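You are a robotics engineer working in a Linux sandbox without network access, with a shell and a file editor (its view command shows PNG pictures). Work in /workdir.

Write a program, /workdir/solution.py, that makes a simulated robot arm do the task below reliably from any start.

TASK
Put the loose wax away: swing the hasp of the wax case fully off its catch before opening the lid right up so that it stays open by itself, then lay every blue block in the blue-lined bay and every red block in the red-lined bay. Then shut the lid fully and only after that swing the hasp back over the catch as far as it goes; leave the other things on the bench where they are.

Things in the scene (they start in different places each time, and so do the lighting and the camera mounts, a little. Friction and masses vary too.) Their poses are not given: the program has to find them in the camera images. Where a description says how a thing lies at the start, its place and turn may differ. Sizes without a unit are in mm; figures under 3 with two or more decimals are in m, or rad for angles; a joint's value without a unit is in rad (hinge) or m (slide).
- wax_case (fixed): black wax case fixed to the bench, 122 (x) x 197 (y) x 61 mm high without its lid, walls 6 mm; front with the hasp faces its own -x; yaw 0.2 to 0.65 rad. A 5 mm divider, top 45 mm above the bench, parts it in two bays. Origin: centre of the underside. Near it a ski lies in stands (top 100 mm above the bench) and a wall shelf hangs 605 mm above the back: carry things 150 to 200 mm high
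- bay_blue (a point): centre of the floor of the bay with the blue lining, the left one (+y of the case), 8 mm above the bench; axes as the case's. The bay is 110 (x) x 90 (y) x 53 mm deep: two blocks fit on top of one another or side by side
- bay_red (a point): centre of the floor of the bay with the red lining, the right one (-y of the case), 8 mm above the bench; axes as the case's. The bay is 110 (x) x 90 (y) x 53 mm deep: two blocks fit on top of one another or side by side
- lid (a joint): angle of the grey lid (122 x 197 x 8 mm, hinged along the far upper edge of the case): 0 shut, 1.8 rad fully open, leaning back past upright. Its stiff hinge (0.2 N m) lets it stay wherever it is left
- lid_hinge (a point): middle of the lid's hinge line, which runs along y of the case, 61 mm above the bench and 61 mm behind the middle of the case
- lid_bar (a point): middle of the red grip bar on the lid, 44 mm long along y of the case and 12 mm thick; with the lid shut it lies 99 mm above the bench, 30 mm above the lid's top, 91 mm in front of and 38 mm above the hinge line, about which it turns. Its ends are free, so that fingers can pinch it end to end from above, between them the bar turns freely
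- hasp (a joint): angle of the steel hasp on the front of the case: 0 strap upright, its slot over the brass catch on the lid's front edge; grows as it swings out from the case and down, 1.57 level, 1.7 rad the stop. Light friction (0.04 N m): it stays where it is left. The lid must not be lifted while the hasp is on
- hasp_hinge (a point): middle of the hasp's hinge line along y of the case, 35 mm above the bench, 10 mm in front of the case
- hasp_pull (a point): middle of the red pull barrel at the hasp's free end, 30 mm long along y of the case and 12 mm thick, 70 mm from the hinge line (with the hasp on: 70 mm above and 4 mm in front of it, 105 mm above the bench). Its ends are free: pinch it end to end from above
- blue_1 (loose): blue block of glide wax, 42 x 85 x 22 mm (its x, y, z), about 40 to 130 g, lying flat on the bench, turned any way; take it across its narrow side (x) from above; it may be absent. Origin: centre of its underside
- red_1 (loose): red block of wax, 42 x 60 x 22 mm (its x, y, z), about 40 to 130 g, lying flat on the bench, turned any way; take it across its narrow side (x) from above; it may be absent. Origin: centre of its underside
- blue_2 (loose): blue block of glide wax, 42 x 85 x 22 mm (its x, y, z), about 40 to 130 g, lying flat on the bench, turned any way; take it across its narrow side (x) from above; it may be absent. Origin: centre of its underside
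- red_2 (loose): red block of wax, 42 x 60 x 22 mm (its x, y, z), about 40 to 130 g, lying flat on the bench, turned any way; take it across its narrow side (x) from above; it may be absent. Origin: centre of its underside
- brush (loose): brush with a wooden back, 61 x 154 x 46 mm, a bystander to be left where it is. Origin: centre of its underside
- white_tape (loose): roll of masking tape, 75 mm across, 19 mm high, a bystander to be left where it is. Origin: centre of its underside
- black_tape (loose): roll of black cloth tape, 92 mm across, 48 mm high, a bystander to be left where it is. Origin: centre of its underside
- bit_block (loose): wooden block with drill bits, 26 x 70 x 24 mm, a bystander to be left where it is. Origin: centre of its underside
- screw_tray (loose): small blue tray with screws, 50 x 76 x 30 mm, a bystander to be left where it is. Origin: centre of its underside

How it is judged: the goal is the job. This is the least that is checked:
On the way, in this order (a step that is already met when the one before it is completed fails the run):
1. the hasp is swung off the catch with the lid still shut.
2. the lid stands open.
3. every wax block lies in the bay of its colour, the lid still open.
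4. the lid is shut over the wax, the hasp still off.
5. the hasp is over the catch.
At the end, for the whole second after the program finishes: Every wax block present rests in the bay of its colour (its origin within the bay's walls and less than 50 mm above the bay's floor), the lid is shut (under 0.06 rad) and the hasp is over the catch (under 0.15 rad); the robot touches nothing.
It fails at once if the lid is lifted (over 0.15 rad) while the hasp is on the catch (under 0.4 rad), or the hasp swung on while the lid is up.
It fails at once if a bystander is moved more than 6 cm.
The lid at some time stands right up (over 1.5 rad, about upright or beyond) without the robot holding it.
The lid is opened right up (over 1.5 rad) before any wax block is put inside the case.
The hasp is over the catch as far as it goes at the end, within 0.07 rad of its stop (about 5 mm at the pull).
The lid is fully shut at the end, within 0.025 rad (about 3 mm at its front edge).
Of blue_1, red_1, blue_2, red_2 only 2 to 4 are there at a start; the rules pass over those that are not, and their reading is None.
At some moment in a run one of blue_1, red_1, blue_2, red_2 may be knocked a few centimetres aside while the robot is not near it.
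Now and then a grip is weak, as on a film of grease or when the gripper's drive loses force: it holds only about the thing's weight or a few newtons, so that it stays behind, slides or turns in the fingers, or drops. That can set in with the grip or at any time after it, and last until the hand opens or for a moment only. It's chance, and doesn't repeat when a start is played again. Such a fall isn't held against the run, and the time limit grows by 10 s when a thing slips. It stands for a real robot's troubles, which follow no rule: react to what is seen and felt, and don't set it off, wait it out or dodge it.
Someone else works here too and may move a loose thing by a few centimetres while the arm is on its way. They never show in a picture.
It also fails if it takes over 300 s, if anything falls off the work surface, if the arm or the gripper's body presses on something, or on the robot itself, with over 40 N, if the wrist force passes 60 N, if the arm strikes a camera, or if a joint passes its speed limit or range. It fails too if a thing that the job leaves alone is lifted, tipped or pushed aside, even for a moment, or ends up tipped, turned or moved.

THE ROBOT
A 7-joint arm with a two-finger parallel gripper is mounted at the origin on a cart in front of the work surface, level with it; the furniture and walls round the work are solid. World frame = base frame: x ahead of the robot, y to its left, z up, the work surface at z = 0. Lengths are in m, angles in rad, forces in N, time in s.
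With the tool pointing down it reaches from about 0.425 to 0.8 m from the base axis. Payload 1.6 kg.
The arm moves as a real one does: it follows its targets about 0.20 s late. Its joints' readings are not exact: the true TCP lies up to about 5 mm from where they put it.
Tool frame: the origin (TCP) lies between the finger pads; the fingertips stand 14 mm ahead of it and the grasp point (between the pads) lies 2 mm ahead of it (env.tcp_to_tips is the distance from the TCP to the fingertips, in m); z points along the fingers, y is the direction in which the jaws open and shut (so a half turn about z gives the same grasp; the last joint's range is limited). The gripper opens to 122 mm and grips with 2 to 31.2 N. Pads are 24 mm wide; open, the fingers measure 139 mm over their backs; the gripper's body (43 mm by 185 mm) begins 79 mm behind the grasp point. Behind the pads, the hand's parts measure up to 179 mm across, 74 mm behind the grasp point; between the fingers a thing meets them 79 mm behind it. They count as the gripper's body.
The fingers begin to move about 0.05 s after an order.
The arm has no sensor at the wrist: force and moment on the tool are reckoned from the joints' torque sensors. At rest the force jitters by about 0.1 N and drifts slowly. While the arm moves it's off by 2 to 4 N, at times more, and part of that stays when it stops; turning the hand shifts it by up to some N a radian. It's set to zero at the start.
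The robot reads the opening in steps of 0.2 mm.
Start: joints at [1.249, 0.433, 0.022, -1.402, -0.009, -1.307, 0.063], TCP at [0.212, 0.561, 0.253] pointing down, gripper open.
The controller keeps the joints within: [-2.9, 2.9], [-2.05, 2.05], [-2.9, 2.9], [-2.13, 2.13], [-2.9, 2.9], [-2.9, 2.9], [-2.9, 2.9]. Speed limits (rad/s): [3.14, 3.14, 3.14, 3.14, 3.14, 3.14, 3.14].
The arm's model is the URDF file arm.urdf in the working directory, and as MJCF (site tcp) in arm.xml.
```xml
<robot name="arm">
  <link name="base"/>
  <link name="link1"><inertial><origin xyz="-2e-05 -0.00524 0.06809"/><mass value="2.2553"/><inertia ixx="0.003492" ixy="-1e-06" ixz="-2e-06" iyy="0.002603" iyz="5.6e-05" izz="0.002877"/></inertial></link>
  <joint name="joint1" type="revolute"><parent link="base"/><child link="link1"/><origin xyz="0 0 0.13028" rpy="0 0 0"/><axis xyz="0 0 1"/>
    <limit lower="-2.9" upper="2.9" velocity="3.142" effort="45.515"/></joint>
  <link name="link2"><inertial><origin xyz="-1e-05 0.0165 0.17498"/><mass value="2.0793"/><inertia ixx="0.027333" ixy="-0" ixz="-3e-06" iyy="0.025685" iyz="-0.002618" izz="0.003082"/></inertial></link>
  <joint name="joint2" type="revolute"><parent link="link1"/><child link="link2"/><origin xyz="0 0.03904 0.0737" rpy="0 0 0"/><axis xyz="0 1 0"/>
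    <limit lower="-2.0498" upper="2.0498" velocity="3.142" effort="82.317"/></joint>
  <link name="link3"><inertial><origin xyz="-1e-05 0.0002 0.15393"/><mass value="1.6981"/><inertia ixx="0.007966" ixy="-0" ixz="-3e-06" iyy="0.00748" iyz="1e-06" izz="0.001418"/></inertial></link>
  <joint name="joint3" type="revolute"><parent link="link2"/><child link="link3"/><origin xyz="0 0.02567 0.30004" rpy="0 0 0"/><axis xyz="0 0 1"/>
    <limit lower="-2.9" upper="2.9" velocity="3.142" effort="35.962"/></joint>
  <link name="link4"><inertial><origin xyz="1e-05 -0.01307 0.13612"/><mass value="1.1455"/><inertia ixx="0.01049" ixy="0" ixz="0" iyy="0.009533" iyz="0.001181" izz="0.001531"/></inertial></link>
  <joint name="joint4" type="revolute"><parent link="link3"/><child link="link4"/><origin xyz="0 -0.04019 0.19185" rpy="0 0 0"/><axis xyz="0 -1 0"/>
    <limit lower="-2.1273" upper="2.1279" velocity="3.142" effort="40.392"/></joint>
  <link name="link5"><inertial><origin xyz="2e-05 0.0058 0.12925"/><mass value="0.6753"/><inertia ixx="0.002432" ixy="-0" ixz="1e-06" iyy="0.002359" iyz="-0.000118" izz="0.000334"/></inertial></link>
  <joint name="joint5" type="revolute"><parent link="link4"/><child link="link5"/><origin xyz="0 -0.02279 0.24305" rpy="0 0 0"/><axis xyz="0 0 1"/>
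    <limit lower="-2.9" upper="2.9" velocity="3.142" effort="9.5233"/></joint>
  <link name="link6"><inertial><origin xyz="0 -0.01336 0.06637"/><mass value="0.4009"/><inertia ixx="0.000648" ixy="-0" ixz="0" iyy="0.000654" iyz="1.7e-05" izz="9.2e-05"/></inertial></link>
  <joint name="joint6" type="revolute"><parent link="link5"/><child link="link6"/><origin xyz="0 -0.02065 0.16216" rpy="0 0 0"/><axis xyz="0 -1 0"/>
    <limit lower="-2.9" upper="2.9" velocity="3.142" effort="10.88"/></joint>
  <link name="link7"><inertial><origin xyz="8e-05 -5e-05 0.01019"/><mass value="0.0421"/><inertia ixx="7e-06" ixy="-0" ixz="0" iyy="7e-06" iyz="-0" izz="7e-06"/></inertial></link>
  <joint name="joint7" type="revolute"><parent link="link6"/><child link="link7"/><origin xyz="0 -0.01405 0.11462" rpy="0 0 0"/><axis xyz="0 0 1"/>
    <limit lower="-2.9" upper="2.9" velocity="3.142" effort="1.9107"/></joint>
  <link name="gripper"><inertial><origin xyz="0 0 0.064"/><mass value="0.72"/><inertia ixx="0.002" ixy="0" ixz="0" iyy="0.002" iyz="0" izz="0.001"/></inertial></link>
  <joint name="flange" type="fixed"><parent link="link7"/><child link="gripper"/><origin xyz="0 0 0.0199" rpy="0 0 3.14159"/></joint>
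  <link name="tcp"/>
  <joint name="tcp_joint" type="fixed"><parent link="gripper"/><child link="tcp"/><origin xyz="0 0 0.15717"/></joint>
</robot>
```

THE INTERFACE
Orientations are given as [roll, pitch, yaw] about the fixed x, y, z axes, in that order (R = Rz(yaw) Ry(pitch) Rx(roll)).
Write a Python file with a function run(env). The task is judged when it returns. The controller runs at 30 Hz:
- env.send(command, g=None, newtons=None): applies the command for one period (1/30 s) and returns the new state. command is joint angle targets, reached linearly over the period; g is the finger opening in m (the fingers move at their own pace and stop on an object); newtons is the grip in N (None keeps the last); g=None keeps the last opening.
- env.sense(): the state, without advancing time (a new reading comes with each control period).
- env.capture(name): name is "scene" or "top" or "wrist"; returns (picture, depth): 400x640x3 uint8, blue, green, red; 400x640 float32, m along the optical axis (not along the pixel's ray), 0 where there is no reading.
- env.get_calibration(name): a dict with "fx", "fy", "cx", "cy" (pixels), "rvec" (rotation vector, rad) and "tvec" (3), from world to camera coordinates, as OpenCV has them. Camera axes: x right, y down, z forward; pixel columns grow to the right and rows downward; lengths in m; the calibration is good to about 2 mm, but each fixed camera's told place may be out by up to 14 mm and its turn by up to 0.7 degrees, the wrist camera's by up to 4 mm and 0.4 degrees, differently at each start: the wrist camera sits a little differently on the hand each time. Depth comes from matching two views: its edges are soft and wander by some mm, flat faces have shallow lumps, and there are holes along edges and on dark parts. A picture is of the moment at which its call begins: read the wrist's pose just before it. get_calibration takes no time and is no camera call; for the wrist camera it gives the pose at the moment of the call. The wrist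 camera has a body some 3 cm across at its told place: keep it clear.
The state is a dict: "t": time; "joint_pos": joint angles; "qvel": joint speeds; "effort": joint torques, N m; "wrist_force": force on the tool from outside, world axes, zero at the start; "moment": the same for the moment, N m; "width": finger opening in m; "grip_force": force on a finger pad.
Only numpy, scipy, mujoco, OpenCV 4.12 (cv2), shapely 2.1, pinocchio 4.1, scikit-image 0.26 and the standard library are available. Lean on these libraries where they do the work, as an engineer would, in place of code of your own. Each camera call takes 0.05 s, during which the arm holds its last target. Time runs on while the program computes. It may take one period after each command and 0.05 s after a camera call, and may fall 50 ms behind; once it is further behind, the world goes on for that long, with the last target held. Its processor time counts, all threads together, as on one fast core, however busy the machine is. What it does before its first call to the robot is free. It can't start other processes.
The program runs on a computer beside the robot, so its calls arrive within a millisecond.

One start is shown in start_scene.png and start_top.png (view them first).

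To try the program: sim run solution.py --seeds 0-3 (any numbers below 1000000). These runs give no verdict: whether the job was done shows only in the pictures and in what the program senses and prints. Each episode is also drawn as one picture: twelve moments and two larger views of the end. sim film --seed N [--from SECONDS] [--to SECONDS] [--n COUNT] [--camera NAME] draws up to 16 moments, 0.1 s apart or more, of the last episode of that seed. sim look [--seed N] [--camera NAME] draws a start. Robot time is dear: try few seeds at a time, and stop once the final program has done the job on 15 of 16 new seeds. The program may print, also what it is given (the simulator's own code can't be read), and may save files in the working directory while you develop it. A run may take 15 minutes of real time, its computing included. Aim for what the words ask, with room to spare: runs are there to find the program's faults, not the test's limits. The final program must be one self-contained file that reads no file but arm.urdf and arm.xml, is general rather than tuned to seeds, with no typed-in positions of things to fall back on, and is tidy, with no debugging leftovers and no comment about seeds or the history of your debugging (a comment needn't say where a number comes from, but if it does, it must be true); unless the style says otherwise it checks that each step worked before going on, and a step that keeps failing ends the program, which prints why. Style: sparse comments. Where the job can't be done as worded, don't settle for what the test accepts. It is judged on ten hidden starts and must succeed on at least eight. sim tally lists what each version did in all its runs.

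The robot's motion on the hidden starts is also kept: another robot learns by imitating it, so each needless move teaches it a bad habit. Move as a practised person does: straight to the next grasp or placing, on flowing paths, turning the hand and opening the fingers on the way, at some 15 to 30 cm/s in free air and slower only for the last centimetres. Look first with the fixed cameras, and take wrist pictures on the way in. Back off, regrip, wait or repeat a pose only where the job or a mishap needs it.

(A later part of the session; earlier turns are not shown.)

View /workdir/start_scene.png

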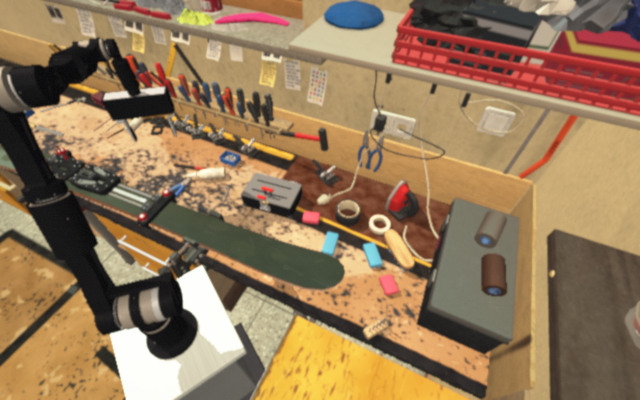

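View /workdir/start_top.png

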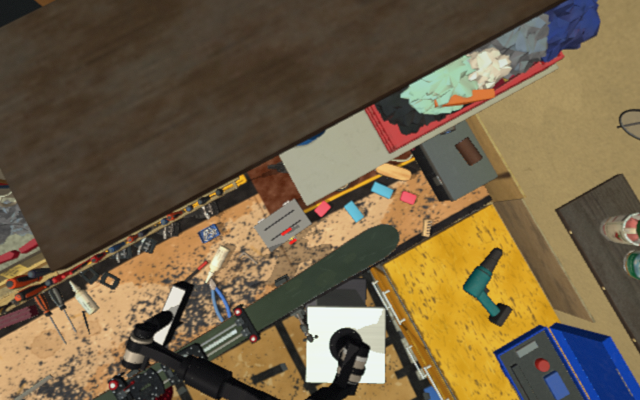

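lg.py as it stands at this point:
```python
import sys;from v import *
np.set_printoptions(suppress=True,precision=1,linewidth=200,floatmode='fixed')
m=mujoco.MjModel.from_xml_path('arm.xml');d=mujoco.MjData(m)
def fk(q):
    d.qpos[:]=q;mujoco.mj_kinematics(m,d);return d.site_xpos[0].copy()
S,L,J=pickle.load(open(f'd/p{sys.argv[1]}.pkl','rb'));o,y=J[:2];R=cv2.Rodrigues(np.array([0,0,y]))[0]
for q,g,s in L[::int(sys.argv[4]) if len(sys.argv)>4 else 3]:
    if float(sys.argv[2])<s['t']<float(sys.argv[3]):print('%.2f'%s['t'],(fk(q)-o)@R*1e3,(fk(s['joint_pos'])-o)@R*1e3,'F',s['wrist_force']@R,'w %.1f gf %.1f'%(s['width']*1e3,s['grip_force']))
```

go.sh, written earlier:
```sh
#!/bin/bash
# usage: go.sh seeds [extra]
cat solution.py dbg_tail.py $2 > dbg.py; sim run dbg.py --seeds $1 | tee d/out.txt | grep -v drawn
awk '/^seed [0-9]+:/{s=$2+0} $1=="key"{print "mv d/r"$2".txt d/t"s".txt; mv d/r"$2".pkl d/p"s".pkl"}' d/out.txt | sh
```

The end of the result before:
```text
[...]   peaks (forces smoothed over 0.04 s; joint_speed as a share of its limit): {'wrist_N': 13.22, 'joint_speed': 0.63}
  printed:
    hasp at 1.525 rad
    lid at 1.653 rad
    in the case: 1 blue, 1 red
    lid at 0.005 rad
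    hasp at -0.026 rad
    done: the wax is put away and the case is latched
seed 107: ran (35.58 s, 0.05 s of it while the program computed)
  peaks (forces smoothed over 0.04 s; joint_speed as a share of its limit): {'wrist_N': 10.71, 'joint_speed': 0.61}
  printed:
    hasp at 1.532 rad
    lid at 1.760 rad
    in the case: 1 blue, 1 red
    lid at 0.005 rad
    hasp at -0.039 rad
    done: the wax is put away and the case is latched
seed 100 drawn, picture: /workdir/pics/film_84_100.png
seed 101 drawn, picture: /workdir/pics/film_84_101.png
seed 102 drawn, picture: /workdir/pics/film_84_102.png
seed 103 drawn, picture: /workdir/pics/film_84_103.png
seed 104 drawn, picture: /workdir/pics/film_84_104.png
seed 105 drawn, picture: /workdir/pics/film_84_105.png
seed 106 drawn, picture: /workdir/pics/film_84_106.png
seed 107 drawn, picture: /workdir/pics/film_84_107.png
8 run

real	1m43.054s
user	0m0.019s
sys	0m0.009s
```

```bash
cd /workdir; sim film --seed 104 --from 26.6 --to 28.4 --n 8 --camera wrist; ./go.sh 104; cut -c1-200 d/t104.txt | sed -n '1p;12,$p'; python lg.py 104 26.6 29.2 2; python lg.py 104 8.4 10.2 3; cp $(ls -t pics/part*104* | head -1) d/a.png
```

View /workdir/d/a.png

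```text
picture: /workdir/pics/part_4_104.png
seed 104: ran (31.43 s)
  peaks (forces smoothed over 0.04 s; joint_speed as a share of its limit): {'wrist_N': 29.7, 'joint_speed': 0.59}
  printed:
    hasp at 1.521 rad
    lid at 1.666 rad
    in the case: 1 blue, 1 red
    lid at 1.661 rad
    lid at 1.662 rad
    lid at 1.662 rad
    lid at 1.663 rad
    STOPPED the lid does not shut
    key 149329
1 run
2.08-2.17 #3 refine_case Case(origin=array([ 0.501,  0.351, -0.001]), yaw=np.float64(0.24880000000000005)) {'blue': 1, 'red': 1} elbow 0.0 [0.002 0.001 0.005]
21.40-25.68 #14 place True
25.68-25.97 #17 take_stock {'blue': 1, 'red': 1} [] {'blue': array([0.001, 0.047, 0.019]), 'red': array([ 0.003, -0.048,  0.019])}
27.60-27.68 #18 measure 1.6611210238289367
28.42-28.50 #19 measure 1.6624152894721291
29.23-29.32 #20 measure 1.6623855902591709
30.05-30.13 #21 measure 1.6625635736197695
26.67 [  2.3 -46.8 192.2] [ -0.0 -48.1 133.7] F [-2.3  1.4 -1.9] w 66.5 gf 0.0
26.73 [  6.3 -45.1 209.7] [  0.5 -48.1 152.2] F [-0.7  0.1 -0.7] w 67.7 gf 0.0
26.80 [ 15.4 -41.2 221.8] [  1.8 -47.9 170.7] F [-2.0  1.0 -1.6] w 67.9 gf 0.0
26.87 [ 28.8 -35.5 225.6] [  4.1 -48.0 188.3] F [-2.5  1.5 -0.5] w 68.1 gf 0.0
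26.93 [ 43.2 -29.3 225.7] [ 11.4 -46.8 202.6] F [-2.8  0.9 -1.4] w 68.1 gf 0.0
27.00 [ 57.6 -23.1 225.7] [ 21.2 -44.9 211.7] F [-2.1  2.0  0.4] w 68.1 gf 0.0
27.07 [ 72.1 -16.9 225.7] [ 33.3 -42.1 217.9] F [-1.1  0.7 -1.1] w 68.1 gf 0.0
27.13 [ 86.5 -10.7 225.5] [ 46.5 -35.9 224.5] F [-2.0  0.9  0.4] w 68.1 gf 0.0
27.20 [100.1  -4.9 222.0] [ 59.6 -28.4 226.6] F [-2.1  0.8 -0.5] w 68.1 gf 0.0
27.27 [108.9  -1.1 210.3] [ 72.8 -21.3 226.8] F [-4.1  1.3  1.2] w 68.1 gf 0.0
27.33 [111.4  -0.0 193.7] [ 85.9 -14.2 224.9] F [-1.7  1.3  1.4] w 68.1 gf 0.0
27.40 [111.4  -0.0 179.5] [ 96.5  -7.3 218.8] F [-2.1  0.4  1.5] w 68.1 gf 0.0
27.47 [111.4  -0.0 168.8] [104.4  -2.1 209.9] F [-0.5  2.5  0.8] w 68.1 gf 0.0
27.53 [111.4  -0.0 160.7] [108.2  -1.4 197.5] F [-0.6  0.9  0.7] w 68.1 gf 0.0
27.60 [109.7   0.0 194.6] [110.4   0.6 194.4] F [-17.1  -6.8  20.0] w 68.1 gf 0.0
27.72 [109.7   0.0 194.8] [111.4   6.6 194.0] F [-11.6   0.4  15.2] w 68.1 gf 0.0
27.78 [109.7   0.0 196.8] [110.7   7.6 194.3] F [-4.4  2.8  9.2] w 68.1 gf 0.0
27.85 [109.7   0.0 201.3] [109.1   5.8 194.2] F [-4.0  3.0  6.2] w 68.1 gf 0.0
27.92 [109.7   0.0 207.9] [107.8   3.9 194.3] F [-3.1  2.0  3.0] w 68.1 gf 0.0
27.98 [109.9   0.0 217.1] [107.0   2.7 194.9] F [-1.1  1.2 -0.2] w 68.1 gf 0.0
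28.05 [110.6   0.0 217.9] [106.8   1.7 198.0] F [-1.3  1.6 -0.8] w 68.1 gf 0.0
28.12 [111.0   0.0 204.4] [108.3   1.4 205.3] F [-1.8  1.6  0.1] w 68.1 gf 0.0
28.18 [111.1  -0.0 188.2] [110.3   1.5 210.4] F [-1.5  2.2  0.9] w 68.1 gf 0.0
28.25 [111.1  -0.0 175.4] [111.6   1.8 208.5] F [-2.0  2.6  0.4] w 68.1 gf 0.0
28.32 [111.0  -0.0 165.8] [113.1   2.0 204.6] F [-1.7  1.7  2.4] w 68.1 gf 0.0
28.38 [111.0  -0.0 158.5] [113.4   3.1 196.6] F [-12.3   2.6  13.4] w 68.1 gf 0.0
28.50 [113.4   3.1 196.6] [114.5   7.6 195.6] F [-14.6   0.5  20.3] w 68.1 gf 0.0
28.57 [113.4   3.1 197.5] [113.6   8.2 195.9] F [-9.3  3.3 11.0] w 68.1 gf 0.0
28.63 [113.4   3.1 200.8] [112.6   7.2 196.5] F [-6.2  3.6  6.0] w 68.1 gf 0.0
28.70 [113.4   3.1 206.3] [112.7   4.0 197.7] F [-2.9  2.0  1.6] w 68.1 gf 0.0
28.77 [113.4   3.1 214.2] [112.6   2.3 198.6] F [-0.9  2.2 -1.3] w 68.1 gf 0.0
28.83 [112.4   1.8 219.5] [112.4   1.4 200.7] F [-1.1  1.0 -0.5] w 68.1 gf 0.0
28.90 [111.4   0.3 211.7] [112.9   0.9 205.0] F [-1.4  2.6 -0.9] w 68.1 gf 0.0
28.97 [111.2   0.0 194.9] [113.4   0.6 209.8] F [-1.8  1.6 -0.5] w 68.1 gf 0.0
29.03 [111.2  -0.0 180.4] [114.3   0.8 210.5] F [-1.5  2.1 -0.1] w 68.1 gf 0.0
29.10 [111.1  -0.0 169.5] [114.3   1.2 206.0] F [-1.1  1.7  0.1] w 68.1 gf 0.0
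29.17 [111.2  -0.0 161.4] [114.3   1.3 198.6] F [-0.7 -0.5  3.5] w 68.1 gf 0.0
8.48 [107.2   0.0 149.9] [ 92.5  -0.3 159.6] F [-5.9  0.4  1.9] w 43.9 gf 14.0
8.58 [109.2   0.0 149.2] [102.4  -0.2 156.5] F [-4.9  1.5  1.9] w 43.9 gf 14.0
8.68 [109.2  -0.0 149.4] [108.2  -0.2 154.1] F [-3.5  1.3  3.2] w 43.9 gf 14.0
8.78 [109.4  -0.2 153.1] [110.7  -0.0 152.9] F [-3.3  1.1  1.8] w 44.6 gf 0.0
8.88 [109.4  -0.2 153.2] [110.0  -0.1 150.9] F [-2.0  1.7 -0.2] w 59.0 gf 0.0
9.03 [109.4  -0.2 153.3] [109.8  -0.4 151.5] F [-1.7  1.9 -0.0] w 67.5 gf 0.0
9.23 [109.3  -0.2 155.6] [109.6  -0.6 151.7] F [-0.9  0.9  1.0] w 68.1 gf 0.0
9.33 [109.3  -0.2 163.6] [109.5  -0.9 152.0] F [-1.3  1.1  0.3] w 68.7 gf 0.0
9.43 [109.3  -0.2 179.2] [109.2  -1.0 153.6] F [-0.9  1.7 -0.1] w 71.6 gf 0.0
9.53 [108.6  -1.6 202.7] [108.2  -1.3 161.7] F [-3.0  1.9 -1.0] w 72.0 gf 0.0
9.63 [101.3 -15.4 219.1] [105.7  -0.2 177.8] F [-3.3  0.7 -3.3] w 72.0 gf 0.0
9.73 [ 90.0 -36.7 222.0] [103.5  -1.2 198.3] F [-1.5  3.1 -2.7] w 72.0 gf 0.0
9.83 [ 78.6 -58.3 220.3] [ 99.0 -16.1 213.8] F [-1.2  2.3 -1.0] w 72.0 gf 0.0
9.93 [ 67.2 -79.8 217.0] [ 91.1 -33.5 220.8] F [-0.6  3.2  0.7] w 72.0 gf 0.0
10.03 [  55.9 -101.2  213.3] [ 80.6 -54.6 220.4] F [-1.5  4.3  0.1] w 72.0 gf 0.0
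10.13 [  45.6 -123.1  209.8] [ 69.7 -75.9 218.0] F [0.1 2.6 0.8] w 72.0 gf 0.0
```

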